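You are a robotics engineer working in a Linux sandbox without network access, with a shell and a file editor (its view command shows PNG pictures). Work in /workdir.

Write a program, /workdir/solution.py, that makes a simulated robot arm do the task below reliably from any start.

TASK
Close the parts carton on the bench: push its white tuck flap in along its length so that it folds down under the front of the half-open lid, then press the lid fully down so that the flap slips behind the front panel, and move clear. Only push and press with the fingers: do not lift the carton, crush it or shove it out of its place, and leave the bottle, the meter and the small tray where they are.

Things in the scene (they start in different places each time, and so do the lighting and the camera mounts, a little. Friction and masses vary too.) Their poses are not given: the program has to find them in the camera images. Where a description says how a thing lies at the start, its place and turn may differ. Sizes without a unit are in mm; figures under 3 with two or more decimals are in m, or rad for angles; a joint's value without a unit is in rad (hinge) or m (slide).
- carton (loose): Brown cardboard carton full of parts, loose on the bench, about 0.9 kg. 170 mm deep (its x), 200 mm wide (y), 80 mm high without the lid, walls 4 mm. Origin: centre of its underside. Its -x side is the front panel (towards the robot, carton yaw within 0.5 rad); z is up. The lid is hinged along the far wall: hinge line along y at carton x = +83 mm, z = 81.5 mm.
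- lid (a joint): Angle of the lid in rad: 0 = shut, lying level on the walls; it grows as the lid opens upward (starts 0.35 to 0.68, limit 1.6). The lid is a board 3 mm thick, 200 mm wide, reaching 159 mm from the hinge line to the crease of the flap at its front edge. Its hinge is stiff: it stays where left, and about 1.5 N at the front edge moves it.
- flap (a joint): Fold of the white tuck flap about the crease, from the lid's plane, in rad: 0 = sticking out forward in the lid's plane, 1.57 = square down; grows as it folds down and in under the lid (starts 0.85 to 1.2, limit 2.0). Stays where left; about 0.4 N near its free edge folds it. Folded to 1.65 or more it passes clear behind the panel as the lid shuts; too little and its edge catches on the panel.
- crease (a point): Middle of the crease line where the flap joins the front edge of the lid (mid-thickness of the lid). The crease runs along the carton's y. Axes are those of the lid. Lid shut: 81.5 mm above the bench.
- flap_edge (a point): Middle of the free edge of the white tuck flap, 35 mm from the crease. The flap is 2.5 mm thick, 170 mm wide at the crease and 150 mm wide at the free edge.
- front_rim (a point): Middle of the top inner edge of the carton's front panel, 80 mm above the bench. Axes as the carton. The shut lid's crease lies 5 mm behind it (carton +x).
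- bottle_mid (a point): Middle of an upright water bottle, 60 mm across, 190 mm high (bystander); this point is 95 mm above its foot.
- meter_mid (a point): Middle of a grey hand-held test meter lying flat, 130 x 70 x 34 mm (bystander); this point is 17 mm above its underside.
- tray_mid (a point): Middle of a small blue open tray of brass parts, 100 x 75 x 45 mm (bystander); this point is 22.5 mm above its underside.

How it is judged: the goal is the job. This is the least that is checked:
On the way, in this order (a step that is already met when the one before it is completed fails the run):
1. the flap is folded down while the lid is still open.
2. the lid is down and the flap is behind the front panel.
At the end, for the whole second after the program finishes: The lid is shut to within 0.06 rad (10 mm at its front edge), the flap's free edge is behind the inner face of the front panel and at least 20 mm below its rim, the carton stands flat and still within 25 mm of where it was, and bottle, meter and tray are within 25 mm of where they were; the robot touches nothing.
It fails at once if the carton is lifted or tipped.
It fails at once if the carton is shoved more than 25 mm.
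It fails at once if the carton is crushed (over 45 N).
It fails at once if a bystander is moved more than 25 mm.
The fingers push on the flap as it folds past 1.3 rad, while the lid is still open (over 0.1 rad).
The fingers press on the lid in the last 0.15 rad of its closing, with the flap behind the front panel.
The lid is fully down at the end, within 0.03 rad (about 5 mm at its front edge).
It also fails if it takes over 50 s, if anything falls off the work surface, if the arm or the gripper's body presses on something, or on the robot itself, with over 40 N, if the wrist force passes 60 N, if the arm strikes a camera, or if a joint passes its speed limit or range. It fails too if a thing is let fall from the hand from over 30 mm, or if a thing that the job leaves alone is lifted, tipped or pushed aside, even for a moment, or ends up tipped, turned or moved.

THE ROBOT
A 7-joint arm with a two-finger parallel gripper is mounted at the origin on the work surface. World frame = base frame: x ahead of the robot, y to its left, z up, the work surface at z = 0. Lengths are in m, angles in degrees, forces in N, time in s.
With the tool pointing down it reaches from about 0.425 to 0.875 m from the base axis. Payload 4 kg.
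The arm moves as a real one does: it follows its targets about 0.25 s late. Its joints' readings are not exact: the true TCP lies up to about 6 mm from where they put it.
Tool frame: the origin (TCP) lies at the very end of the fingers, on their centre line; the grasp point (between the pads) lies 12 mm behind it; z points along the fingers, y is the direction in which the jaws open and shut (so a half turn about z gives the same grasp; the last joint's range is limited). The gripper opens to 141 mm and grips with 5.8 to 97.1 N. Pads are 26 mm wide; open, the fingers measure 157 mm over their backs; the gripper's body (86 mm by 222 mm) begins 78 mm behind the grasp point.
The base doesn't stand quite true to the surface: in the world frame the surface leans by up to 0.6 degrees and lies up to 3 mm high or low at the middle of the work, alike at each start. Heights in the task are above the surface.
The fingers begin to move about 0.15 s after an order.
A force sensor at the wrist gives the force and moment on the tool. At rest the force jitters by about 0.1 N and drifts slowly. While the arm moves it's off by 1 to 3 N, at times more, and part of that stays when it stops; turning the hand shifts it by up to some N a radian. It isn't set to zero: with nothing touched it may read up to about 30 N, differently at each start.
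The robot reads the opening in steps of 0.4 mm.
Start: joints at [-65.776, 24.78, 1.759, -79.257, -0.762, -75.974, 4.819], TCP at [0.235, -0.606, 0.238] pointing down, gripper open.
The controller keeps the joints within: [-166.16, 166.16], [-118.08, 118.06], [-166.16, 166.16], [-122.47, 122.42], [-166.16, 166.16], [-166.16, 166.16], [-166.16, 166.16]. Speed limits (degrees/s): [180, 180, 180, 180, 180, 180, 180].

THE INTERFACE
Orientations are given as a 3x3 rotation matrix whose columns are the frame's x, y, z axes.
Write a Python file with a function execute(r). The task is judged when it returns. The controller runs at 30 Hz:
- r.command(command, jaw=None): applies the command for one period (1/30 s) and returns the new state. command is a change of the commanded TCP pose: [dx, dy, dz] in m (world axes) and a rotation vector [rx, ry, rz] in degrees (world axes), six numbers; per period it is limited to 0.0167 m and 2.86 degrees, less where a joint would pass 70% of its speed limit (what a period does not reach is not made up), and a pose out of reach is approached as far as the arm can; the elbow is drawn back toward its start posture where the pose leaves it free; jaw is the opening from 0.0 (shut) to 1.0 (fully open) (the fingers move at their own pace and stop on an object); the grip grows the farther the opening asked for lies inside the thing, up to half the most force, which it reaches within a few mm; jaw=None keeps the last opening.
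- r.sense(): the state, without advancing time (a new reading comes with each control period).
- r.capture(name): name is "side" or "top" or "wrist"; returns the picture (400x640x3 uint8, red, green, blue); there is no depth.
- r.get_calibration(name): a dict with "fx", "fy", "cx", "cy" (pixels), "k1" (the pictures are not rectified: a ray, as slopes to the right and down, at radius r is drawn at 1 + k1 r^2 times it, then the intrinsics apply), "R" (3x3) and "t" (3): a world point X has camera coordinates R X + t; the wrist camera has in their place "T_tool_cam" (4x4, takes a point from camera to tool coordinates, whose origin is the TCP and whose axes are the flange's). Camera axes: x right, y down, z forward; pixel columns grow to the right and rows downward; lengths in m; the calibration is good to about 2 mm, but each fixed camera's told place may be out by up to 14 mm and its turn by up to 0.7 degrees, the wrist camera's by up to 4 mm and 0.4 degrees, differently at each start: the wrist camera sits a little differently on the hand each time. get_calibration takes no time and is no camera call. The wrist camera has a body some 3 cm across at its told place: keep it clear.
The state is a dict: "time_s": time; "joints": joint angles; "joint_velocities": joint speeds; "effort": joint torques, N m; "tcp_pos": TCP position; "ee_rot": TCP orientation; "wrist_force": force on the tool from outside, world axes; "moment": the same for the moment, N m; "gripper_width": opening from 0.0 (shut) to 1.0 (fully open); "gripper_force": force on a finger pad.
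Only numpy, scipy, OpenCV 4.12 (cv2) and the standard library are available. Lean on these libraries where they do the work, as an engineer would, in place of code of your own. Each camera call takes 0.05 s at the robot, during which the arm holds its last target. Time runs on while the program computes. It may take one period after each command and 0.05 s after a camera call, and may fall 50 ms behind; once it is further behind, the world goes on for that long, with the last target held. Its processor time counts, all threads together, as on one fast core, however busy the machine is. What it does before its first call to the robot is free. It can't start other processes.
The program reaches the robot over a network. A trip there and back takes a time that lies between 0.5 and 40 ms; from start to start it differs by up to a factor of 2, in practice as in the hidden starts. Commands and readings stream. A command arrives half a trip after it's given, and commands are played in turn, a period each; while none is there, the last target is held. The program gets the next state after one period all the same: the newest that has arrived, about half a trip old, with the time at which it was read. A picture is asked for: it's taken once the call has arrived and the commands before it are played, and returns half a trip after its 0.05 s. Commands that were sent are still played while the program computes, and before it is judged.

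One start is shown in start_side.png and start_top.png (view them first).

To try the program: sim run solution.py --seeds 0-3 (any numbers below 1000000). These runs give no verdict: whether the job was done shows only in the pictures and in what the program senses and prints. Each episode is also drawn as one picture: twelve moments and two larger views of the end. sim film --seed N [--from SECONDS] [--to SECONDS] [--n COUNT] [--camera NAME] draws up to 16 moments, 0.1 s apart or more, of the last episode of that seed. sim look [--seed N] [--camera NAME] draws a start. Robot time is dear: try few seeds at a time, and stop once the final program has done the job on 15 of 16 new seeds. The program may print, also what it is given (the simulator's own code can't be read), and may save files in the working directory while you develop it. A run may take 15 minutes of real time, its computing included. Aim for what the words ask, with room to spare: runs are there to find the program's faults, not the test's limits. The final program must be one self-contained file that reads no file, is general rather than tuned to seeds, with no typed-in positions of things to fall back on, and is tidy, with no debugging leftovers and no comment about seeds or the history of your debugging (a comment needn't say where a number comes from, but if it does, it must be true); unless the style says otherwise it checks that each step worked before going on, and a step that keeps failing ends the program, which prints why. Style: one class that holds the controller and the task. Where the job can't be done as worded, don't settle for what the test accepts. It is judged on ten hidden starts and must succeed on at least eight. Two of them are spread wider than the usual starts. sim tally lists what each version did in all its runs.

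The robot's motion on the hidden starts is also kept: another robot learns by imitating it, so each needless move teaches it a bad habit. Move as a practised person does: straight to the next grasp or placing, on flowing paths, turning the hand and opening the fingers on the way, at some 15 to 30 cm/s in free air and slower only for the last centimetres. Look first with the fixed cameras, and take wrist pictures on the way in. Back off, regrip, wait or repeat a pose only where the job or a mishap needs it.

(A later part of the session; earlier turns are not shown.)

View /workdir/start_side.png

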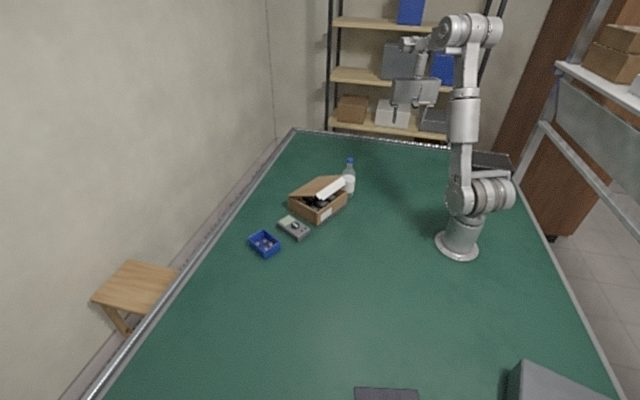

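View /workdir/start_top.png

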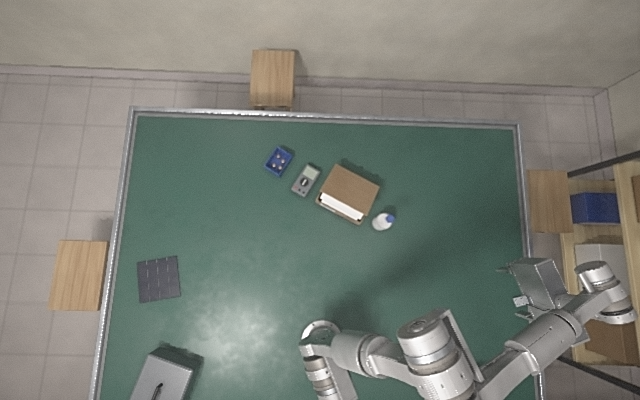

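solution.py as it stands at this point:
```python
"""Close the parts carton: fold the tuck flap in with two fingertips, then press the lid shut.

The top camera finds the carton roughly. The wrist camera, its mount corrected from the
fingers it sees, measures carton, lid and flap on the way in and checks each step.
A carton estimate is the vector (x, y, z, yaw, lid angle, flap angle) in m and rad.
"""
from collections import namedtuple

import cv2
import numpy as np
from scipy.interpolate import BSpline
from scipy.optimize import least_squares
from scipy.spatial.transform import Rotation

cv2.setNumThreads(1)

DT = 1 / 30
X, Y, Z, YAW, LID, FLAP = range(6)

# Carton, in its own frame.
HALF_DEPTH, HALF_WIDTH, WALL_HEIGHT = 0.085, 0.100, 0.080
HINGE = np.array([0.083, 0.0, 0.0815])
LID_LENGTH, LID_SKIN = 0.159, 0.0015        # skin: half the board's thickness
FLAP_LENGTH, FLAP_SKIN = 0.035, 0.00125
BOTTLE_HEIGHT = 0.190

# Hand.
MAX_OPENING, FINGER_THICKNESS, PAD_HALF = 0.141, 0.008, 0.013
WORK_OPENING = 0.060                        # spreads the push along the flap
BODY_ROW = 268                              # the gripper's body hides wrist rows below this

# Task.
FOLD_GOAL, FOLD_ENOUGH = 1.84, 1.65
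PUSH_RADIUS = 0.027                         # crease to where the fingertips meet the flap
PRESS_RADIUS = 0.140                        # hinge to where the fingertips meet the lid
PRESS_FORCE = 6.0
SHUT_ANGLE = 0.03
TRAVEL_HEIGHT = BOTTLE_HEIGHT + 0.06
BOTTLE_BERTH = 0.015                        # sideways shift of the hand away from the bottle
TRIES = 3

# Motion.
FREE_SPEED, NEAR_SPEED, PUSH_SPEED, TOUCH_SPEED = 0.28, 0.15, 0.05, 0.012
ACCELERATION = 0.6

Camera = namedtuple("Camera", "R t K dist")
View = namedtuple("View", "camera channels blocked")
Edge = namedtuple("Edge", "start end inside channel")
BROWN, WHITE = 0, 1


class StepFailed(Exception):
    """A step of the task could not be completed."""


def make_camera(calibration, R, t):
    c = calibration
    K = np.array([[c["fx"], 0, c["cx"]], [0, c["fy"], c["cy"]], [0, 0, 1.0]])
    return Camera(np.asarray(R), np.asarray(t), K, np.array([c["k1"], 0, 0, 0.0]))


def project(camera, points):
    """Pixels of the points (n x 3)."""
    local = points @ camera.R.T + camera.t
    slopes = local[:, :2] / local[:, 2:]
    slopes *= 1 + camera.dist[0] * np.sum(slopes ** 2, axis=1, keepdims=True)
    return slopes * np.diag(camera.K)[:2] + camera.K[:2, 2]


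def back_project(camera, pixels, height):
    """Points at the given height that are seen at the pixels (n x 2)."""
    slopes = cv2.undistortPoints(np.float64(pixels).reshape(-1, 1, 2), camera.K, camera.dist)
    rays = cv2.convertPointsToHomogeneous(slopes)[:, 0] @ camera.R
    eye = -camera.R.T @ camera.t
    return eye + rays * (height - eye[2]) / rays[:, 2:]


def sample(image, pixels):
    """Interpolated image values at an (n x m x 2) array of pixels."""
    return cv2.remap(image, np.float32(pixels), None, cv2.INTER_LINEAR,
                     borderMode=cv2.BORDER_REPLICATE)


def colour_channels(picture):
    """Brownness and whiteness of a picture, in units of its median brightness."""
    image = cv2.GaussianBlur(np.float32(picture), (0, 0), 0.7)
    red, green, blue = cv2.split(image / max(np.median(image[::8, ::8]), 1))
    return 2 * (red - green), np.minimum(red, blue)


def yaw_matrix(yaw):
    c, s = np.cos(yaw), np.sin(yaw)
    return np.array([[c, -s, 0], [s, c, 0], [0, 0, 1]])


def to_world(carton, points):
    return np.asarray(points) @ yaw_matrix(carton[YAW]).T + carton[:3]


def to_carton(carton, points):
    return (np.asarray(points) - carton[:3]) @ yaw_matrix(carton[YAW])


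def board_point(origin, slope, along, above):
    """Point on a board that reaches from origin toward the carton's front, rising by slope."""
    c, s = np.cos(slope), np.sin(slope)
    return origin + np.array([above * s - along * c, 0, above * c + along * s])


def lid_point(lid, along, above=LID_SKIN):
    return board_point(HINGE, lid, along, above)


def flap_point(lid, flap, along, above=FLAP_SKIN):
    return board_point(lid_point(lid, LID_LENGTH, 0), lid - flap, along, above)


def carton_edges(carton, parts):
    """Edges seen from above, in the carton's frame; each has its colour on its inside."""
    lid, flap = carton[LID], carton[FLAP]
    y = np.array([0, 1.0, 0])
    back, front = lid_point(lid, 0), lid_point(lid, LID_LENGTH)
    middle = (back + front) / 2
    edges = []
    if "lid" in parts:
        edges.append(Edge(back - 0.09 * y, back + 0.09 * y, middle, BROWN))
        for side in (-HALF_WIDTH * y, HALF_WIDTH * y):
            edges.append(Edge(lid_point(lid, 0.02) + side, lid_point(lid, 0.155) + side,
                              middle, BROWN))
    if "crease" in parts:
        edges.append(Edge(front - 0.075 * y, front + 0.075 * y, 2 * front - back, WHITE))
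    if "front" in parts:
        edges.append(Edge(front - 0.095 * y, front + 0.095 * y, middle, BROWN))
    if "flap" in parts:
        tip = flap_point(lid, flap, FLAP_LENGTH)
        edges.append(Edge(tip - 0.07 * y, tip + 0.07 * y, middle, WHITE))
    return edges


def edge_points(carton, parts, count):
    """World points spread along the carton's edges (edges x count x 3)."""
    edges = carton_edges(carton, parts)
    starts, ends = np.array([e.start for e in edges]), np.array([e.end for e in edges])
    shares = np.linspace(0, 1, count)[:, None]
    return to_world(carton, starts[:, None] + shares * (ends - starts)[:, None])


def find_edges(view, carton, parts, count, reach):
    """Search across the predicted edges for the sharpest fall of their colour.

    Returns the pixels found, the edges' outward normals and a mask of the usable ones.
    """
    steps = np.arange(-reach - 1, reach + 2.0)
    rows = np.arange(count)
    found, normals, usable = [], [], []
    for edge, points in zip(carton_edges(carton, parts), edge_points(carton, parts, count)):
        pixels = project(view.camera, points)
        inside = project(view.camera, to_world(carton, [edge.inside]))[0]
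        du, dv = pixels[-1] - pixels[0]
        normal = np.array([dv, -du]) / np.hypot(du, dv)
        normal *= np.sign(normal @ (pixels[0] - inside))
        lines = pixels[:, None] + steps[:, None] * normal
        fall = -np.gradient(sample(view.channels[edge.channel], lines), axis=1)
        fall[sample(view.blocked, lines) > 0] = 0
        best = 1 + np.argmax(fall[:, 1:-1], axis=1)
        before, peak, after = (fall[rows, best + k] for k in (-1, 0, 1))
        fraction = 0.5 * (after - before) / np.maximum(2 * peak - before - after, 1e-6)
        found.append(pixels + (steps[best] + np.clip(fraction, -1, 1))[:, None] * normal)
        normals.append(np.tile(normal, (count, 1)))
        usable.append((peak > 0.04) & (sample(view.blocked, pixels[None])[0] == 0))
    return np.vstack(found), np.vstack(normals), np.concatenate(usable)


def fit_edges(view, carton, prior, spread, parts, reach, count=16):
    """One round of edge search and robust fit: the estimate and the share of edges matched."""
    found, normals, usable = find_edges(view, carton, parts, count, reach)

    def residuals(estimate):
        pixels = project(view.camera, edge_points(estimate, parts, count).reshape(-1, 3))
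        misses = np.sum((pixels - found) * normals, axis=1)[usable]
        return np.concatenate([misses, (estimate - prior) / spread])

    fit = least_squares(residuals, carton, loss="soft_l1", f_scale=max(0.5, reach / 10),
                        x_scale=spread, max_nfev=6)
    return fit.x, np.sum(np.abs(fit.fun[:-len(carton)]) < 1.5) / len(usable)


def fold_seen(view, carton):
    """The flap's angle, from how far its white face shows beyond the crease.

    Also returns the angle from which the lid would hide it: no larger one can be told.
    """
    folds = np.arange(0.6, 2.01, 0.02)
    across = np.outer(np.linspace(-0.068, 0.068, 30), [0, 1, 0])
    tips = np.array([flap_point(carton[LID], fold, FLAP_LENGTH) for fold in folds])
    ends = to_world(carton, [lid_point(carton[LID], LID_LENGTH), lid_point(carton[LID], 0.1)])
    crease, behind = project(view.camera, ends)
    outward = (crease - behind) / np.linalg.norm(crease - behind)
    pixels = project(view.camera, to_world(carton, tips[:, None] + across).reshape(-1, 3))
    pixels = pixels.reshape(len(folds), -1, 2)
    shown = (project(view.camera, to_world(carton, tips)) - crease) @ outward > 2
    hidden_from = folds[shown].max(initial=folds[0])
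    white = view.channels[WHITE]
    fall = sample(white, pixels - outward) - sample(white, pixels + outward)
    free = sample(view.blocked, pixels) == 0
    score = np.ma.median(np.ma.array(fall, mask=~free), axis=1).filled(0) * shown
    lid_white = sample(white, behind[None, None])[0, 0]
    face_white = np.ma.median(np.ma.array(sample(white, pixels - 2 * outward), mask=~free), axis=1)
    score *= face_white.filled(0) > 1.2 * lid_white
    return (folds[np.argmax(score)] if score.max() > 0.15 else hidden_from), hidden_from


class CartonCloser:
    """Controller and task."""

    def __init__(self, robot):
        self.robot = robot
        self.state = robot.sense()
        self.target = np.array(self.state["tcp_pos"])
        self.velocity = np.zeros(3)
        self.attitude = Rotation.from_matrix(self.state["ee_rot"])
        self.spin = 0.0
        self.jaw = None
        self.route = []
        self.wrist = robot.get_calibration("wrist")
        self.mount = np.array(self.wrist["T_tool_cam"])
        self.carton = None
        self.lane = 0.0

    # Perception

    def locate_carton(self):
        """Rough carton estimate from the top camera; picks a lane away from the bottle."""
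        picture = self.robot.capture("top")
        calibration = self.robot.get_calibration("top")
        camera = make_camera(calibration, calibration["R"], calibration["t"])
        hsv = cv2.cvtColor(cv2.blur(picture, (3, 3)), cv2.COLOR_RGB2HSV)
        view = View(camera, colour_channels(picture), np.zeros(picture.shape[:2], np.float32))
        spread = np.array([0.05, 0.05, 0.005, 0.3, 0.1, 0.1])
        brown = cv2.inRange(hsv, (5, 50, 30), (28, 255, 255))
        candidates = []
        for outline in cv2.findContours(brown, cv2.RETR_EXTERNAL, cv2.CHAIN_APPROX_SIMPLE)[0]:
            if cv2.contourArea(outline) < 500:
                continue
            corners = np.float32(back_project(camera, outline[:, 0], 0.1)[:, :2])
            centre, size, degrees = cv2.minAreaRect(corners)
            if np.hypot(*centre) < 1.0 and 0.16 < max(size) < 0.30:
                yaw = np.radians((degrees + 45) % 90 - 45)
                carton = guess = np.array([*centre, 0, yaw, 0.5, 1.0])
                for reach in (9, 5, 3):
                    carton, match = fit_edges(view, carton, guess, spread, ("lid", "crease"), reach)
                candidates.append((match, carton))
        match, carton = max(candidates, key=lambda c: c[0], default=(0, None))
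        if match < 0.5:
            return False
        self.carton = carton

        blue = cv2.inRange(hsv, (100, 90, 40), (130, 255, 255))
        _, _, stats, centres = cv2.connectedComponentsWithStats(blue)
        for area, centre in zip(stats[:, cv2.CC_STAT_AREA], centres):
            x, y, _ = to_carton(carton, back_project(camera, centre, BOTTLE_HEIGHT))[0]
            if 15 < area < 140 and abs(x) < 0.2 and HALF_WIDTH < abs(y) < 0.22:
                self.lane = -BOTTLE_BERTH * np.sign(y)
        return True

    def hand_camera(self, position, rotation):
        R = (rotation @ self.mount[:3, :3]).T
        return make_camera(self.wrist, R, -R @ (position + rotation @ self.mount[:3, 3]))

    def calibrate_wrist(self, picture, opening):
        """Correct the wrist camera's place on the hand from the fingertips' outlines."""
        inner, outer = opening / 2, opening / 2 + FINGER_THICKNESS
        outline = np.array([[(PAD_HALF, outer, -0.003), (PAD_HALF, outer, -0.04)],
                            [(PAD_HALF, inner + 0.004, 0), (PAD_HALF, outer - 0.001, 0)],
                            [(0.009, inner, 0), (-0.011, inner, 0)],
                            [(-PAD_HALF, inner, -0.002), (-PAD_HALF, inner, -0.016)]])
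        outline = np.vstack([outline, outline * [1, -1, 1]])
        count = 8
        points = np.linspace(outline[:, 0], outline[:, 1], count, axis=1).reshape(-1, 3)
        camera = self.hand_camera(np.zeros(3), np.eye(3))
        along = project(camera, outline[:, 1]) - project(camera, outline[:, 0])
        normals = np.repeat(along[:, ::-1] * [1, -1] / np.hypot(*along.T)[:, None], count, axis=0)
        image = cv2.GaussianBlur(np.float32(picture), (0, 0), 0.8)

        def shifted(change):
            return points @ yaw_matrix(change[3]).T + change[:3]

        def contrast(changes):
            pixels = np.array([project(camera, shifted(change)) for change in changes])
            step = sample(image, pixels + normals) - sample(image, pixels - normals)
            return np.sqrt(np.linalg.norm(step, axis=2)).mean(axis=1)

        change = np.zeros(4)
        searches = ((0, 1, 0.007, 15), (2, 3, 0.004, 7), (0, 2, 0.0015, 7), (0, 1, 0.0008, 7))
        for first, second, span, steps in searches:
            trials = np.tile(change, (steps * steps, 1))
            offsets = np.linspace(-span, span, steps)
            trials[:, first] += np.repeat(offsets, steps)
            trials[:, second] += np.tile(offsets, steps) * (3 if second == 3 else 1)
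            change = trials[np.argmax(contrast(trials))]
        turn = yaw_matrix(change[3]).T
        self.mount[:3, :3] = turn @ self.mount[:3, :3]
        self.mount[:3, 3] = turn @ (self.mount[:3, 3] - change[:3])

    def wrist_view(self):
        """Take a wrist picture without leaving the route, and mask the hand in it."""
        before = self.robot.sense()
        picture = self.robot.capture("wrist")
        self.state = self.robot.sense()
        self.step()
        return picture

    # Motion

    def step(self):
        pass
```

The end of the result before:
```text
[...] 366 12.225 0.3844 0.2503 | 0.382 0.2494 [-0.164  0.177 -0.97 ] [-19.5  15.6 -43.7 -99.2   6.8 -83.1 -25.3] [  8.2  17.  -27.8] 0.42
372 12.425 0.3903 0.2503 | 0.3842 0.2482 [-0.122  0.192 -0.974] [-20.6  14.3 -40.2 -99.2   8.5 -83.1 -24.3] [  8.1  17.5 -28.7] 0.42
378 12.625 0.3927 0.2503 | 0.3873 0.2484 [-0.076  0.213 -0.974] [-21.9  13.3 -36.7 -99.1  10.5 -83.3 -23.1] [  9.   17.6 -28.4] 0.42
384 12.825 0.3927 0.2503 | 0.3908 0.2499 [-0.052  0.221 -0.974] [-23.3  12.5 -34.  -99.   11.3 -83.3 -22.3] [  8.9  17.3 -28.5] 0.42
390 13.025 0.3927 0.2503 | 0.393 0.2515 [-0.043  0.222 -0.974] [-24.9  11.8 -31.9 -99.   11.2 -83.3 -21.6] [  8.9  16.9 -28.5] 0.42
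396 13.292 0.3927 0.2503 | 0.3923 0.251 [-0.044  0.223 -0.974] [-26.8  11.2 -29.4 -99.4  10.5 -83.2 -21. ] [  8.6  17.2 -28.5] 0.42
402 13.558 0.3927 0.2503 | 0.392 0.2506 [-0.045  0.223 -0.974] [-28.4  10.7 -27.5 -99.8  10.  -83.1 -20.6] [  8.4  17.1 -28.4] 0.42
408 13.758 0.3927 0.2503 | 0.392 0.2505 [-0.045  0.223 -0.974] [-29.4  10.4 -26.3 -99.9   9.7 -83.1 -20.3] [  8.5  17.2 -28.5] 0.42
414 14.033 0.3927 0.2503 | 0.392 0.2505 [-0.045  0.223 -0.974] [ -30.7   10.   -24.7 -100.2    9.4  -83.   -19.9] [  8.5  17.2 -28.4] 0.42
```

```bash
cd /workdir; python3 - <<'E'
s=open('solution.py').read()
s=s[:s.index("    def wrist_view(self):")]
s=s.replace('''        return np.concatenate([misses, (estimate - prior) / spread])

    fit = least_squares(residuals, carton, loss="soft_l1", f_scale=max(0.5, reach / 10),
                        x_scale=spread, max_nfev=6)
    return fit.x, np.sum(np.abs(fit.fun[:-len(carton)]) < 1.5) / len(usable)
''','''        softened = misses / (1 + (misses / scale) ** 2) ** 0.3
        return np.concatenate([softened, (estimate - prior) / spread])

    fit = least_squares(residuals, carton, x_scale=spread, max_nfev=8)
    return fit.x, np.sum(np.abs(fit.fun[:-len(carton)]) < 1) / len(usable)
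''').replace('''parts, count, reach)

    def residuals''','''parts, count, reach)
    scale = max(0.7, reach / 8)

    def residuals''').replace("0.05, 0.05, 0.005, 0.3","0.05, 0.05, 0.001, 0.3").replace("from collections import namedtuple","from collections import deque, namedtuple").replace("self.route = []","self.route = deque()").replace("< 0.22:","< 0.3:")
s=s.replace('''        self.spin = 0.0
''','''        self.turns = deque()
''')
s+='''    def wrist_view(self):
        """A wrist picture, with the camera's pose at that moment and the hand masked."""
        before = self.state
        picture = self.robot.capture("wrist")
        after = self.robot.sense()
        share = 1 - EXPOSURE_LEAD / (after["time_s"] - before["time_s"])
        position = before["tcp_pos"] + share * (after["tcp_pos"] - before["tcp_pos"])
        attitudes = Rotation.from_matrix([before["ee_rot"], after["ee_rot"]])
        rotation = Slerp([0, 1], attitudes)(np.clip(share, 0, 1)).as_matrix()
        self.step()

        blocked = np.ones(picture.shape[:2], np.float32)
        blocked[2:BODY_ROW, 2:-2] = 0
        on_hand = self.hand_camera(np.zeros(3), np.eye(3))
        inner = after["gripper_width"] * MAX_OPENING / 2
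        for side in (-1, 1):
            box = [(x, side * y, z) for x in (-0.016, 0.016) for z in (0.003, -0.08)
                   for y in (inner - 0.003, inner + FINGER_THICKNESS + 0.004)]
            hull = cv2.convexHull(np.int32(project(on_hand, np.array(box))))
            cv2.fillConvexPoly(blocked, hull, 1)
        return View(self.hand_camera(position, rotation), colour_channels(picture), blocked)

    def measure(self, spread, reaches, parts):
        """Refine the estimate from a wrist picture while the hand goes on; returns the view."""
        for _ in range(TRIES):
            view = self.wrist_view()
            carton = self.carton
            for reach in reaches:
                carton, match = fit_edges(view, carton, self.carton, spread, parts, reach)
                self.step()
            if match > 0.5:
                self.carton = carton
                return view
        raise StepFailed("the wrist camera does not find the lid where it should be")

    # Motion

    def step(self):
        """One control period along the route; the target holds once the route is done."""
        move = self.route.popleft() - self.target if self.route else np.zeros(3)
        turn = self.turns.popleft() if self.turns else np.zeros(3)
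        self.target = self.target + move
        self.velocity = move / DT
        self.state = self.robot.command([*move, *turn], self.jaw)

    def plan(self, waypoints):
        """Replace the route by a smooth one along (world point, speed) pairs, ending at rest."""
        speed = np.linalg.norm(self.velocity)
        lead = [(self.target + 0.1 * self.velocity, waypoints[0][1])] if speed > 0.01 else []
        controls = np.array([[*point, limit] for point, limit in
                             [(self.target, waypoints[0][1]), *lead, *waypoints]])
        degree = min(2, len(controls) - 1)
        knots = np.pad(np.linspace(0, 1, len(controls) - degree + 1), degree, mode="edge")
        curve = BSpline(knots, controls, degree)(np.linspace(0, 1, 300))
        points, speeds = curve[:, :3], curve[:, 3]
        lengths = np.maximum(np.linalg.norm(np.diff(points, axis=0), axis=1), 1e-9)
        headings = np.diff(points, axis=0) / lengths[:, None]
        curvature = np.linalg.norm(np.diff(headings, axis=0), axis=1) / lengths[1:]
        speeds[1:-1] = np.minimum(speeds[1:-1], np.sqrt(ACCELERATION / (curvature + 1e-6)))
        speeds[0], speeds[-1] = speed, 0
        gain = 2 * ACCELERATION * np.concatenate([[0], np.cumsum(lengths)])
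        speeds = np.sqrt(np.min(speeds ** 2 + np.abs(gain[:, None] - gain), axis=1))
        times = np.concatenate([[0], np.cumsum(2 * lengths / (speeds[1:] + speeds[:-1]))])
        ticks = np.arange(DT, times[-1] + DT, DT)
        self.route = deque(np.column_stack([np.interp(ticks, times, axis) for axis in points.T]))

    def plan_turn(self, periods):
        """Turn the hand, pointing down, until its jaws lie along the crease."""
        goal = Rotation.from_matrix(yaw_matrix(self.carton[YAW]) @ np.diag([1, -1, -1]))
        rest = Rotation.from_rotvec(np.sum([np.zeros(3), *self.turns], axis=0), degrees=True)
        turn = (goal * self.attitude.inv() * rest).as_rotvec(degrees=True)
        self.attitude = goal
        shares = np.hanning(periods + 2)[1:-1]
        self.turns = deque(np.outer(shares / shares.sum(), turn))

    def advance(self, point, within):
        """Follow the route until the fingertips are within a distance of a point."""
        patience = len(self.route) + round(1.5 / DT)
        while np.linalg.norm(self.state["tcp_pos"] - point) > within:
            if patience == 0:
                raise StepFailed("the arm does not reach its target")
            patience -= 1
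            self.step()

    def place(self, point, ahead=0.0, up=0.0):
        """World position of a point of the carton's middle plane, offset and in the hand's lane."""
        return to_world(self.carton, point + np.array([ahead, self.lane, up]))

    def by_crease(self, ahead, up):
        return self.place(lid_point(self.carton[LID], LID_LENGTH, 0), ahead, up)

    def on_flap(self, fold):
        """TCP at which the fingertips' far corners hold the flap at this fold."""
        return self.place(flap_point(self.carton[LID], fold, PUSH_RADIUS), -PAD_HALF)

    def on_lid(self, lid, up=0.0):
        """TCP at which the fingertips' near corners hold the lid at this angle."""
        return self.place(lid_point(lid, PRESS_RADIUS), PAD_HALF, up)

    # Task

    def look(self):
        """Find the carton and calibrate the wrist camera before anything moves."""
        if not any(self.locate_carton() for _ in range(TRIES)):
            raise StepFailed("the top camera does not find the carton")
        self.calibrate_wrist(self.robot.capture("wrist"), self.state["gripper_width"] * MAX_OPENING)

    def approach(self):
        """Swing over the bystanders to above the flap and measure the carton on arrival."""
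        hover = self.by_crease(-PUSH_RADIUS - PAD_HALF, 0)
        hover[2] = HOVER_HEIGHT
        middle = (self.target + hover) / 2
        middle[:2] *= max(1, 0.55 / np.hypot(*middle[:2]))
        near = hover + 0.06 * (middle - hover) / np.linalg.norm(middle - hover)
        middle[2] = near[2] = TRAVEL_HEIGHT
        self.jaw = WORK_OPENING / MAX_OPENING
        self.plan([(middle, FREE_SPEED), (near, FREE_SPEED), (hover, NEAR_SPEED)])
        self.plan_turn(round(0.85 * len(self.route)))
        self.advance(hover, 0.06)
        self.measure(np.array([0.03, 0.03, 0.003, 0.1, 0.15, 0.1]), (45, 14, 4), ("lid", "crease"))
        self.plan_turn(10)

    def plan_push(self, goal):
        """Route down onto the flap and round the crease with it."""
        folds = np.linspace(self.carton[LID], goal, 8)
        self.plan([(self.by_crease(-PUSH_RADIUS - PAD_HALF, 0.015), NEAR_SPEED),
                   *((self.on_flap(fold), PUSH_SPEED) for fold in folds)])

    def fold_flap(self):
        """Push the flap in under the lid and see that it has gone far enough."""
        goal = FOLD_GOAL
        for _ in range(TRIES):
            self.plan_push(goal)
            self.advance(self.on_flap(goal), 0.0015)
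            view = self.measure(REFINE_SPREAD, (8, 3), ("lid", "front"))
            fold, hidden_from = fold_seen(view, self.carton)
            if fold >= min(FOLD_ENOUGH, hidden_from):
                return
        raise StepFailed(f"the flap stays at {fold:.2f} rad")

    def press_lid(self):
        """Hop over the crease and take the lid down along its arc until the walls stop it."""
        lid = self.carton[LID]
        unloaded = self.state["wrist_force"][2]
        angles = np.linspace(lid, 0.1, 5)
        self.plan([(self.by_crease(-PAD_HALF - 0.022, -0.01), NEAR_SPEED),
                   (self.by_crease(-PAD_HALF - 0.012, 0.018), NEAR_SPEED),
                   (self.by_crease(PAD_HALF + 0.012, 0.018), NEAR_SPEED),
                   *((self.on_lid(angle), LID_SPEED) for angle in angles),
                   (self.on_lid(0, 0.004), TOUCH_SPEED), (self.on_lid(0, 0.002), TOUCH_SPEED),
                   (self.on_lid(0, -0.008), TOUCH_SPEED)])
        patience = len(self.route) + 15
        while self.state["wrist_force"][2] - unloaded < PRESS_FORCE and patience:
            patience -= 1
            self.step()
        gap = self.state["tcp_pos"][2] - self.on_lid(0)[2]
        self.carton[LID] = max(0, gap / PRESS_RADIUS)
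        self.velocity = np.zeros(3)
        clear = self.target + [0, 0, 0.1]
        self.plan([(clear, FREE_SPEED)])
        self.advance(clear, 0.01)
        view = self.measure(REFINE_SPREAD, (8, 3), ("lid",))
        self.advance(clear, 0.002)

    def run(self):
        try:
            self.look()
            self.approach()
            self.fold_flap()
            self.press_lid()
        except StepFailed as failure:
            print(f"Stopped: {failure}.")


def execute(r):
    CartonCloser(r).run()
'''
s=s.replace("import Rotation","import Rotation, Slerp").replace('''FREE_SPEED, NEAR_SPEED, PUSH_SPEED, TOUCH_SPEED = 0.28, 0.15, 0.05, 0.012
''','''FREE_SPEED, NEAR_SPEED, LID_SPEED, PUSH_SPEED, TOUCH_SPEED = 0.28, 0.15, 0.09, 0.05, 0.008
EXPOSURE_LEAD = 0.05
HOVER_HEIGHT = 0.22
REFINE_SPREAD = np.array([0.005, 0.005, 0.002, 0.03, 0.05, 0.1])
''').replace("BOTTLE_HEIGHT + 0.06","BOTTLE_HEIGHT + 0.07")
open('solution.py','w').write(s)
E
cat > dbg_tail.py <<'E'


import pickle, os, time
np.set_printoptions(precision=4,suppress=True,linewidth=170)
class Rec:
    def __init__(s,r): s.r=r; s.log=[]; s.pics=[]; s.c=None
    def sense(s): return s.r.sense()
    def get_calibration(s,n): return s.r.get_calibration(n)
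    def command(s,c,j=None):
        st=s.r.command(c,j); s.log.append((s.c.target.copy(),st)); return st
    def capture(s,n):
        a=s.r.sense(); p=s.r.capture(n); s.pics.append((n,p,a,s.r.sense(),s.r.get_calibration(n))); return p
class Dbg(CartonCloser):
    ms=[]
    def measure(s,*a,**k):
        pr=s.carton.copy(); v=super().measure(*a,**k)
        s.ms.append((len(s.robot.pics)-1,pr,s.carton.copy(),tuple(v.camera),a))
        print('t %.2f'%s.state['time_s'],s.carton,'crease',to_world(s.carton,lid_point(s.carton[LID],LID_LENGTH,0)))
        return v
_fs=fold_seen
def fold_seen(*a):
    o=_fs(*a); print('fold',np.array(o)); return o
def execute(r):
    R=Rec(r); c=R.c=Dbg(R)
    try: c.run()
    finally:
        tag='%.3f_%.3f'%tuple(c.ms[0][1][:2]) if c.ms else 'x%d'%(time.time()*1000)
        print('tag',tag,'top',c.ms[0][1] if c.ms else None,'lane',c.lane,'mount',c.mount[:3,3])
        R.capture('side')
        pickle.dump(dict(log=R.log,pics=R.pics,ms=c.ms,mount=c.mount),open('data/r_%s.pkl'%tag,'wb'))
E
cat > dev.sh <<'E'
cat solution.py dbg_tail.py > dev.py; sim run dev.py --seeds $1
E
python3 t_top.py; sh dev.sh 0
```

```text
True [ 0.5674 -0.0613  0.0002 -0.4955  0.5116  1.    ] 0.571 0.015 [2.6698 0.3039 1.8333] 0.063 0.01
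True [ 0.5456 -0.2269  0.0001  0.0894  0.5172  1.    ] 0.591 0.015 [0.5    1.     2.3333] 0.04 0.01
True [ 0.6141  0.0052  0.0002 -0.4145  0.5411  1.    ] 0.614 0.015 [ 3.5956 -0.3072 -1.    ] 0.04 0.01
True [0.5697 0.2128 0.0002 0.451  0.4561 1.    ] 0.608 -0.015 [2.5    3.2667 0.8333] 0.056 0.01
True [ 0.679   0.0028  0.0001 -0.429   0.6528  1.    ] 0.679 -0.015 [-0.434   1.3167 -1.8333] 0.037 0.011
True [ 0.6194  0.224   0.0002 -0.2329  0.4855  1.    ] 0.659 0.015 [-3.0968  0.2808 -1.3333] 0.056 0.011
True [ 0.5433 -0.149   0.0003 -0.1161  0.3891  1.    ] 0.563 0.015 [ 1.     -0.7333  3.1667] 0.041 0.011
True [ 0.5652  0.1978  0.0002 -0.2789  0.5651  1.    ] 0.599 0.0 [0.8962 2.0301 0.8333] 0.058 0.01
True [0.5259 0.1764 0.0002 0.28   0.5066 1.    ] 0.555 0.0 [1.2333 2.     1.5   ] 0.041 0.011
True [ 0.6653 -0.0647  0.0002  0.2775  0.5517  1.    ] 0.668 -0.015 [ 0.     -1.      1.8333] 0.056 0.011
True [ 0.4931  0.011   0.0002 -0.4693  0.4907  1.    ] 0.493 0.0 [ 3.5916 -1.3072 -1.    ] 0.058 0.011
True [ 0.6084 -0.1857  0.0002 -0.3617  0.5879  1.    ] 0.636 -0.015 [ 2.5     3.5333 -1.1667] 0.025 0.01
seed 0: ran (7.34 s, 0.07 s of it while the program computed)
  peaks (forces smoothed over 0.04 s; joint_speed as a share of its limit): {'wrist_N': 1.36, 'joint_speed': 0.15}
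  printed:
    t 3.13 [ 0.5549 -0.0636 -0.0003 -0.4888  0.5218  1.    ] crease [ 0.5065 -0.0378  0.1605]
    Stopped: the arm does not reach its target.
    tag 0.567_-0.061 top [ 0.5673 -0.0612  0.0002 -0.4951  0.5121  1.    ] lane 0.015 mount [ 0.076   0.0238 -0.1946]
seed 0 drawn, picture: /workdir/pics/film_14_0.png
1 run
```

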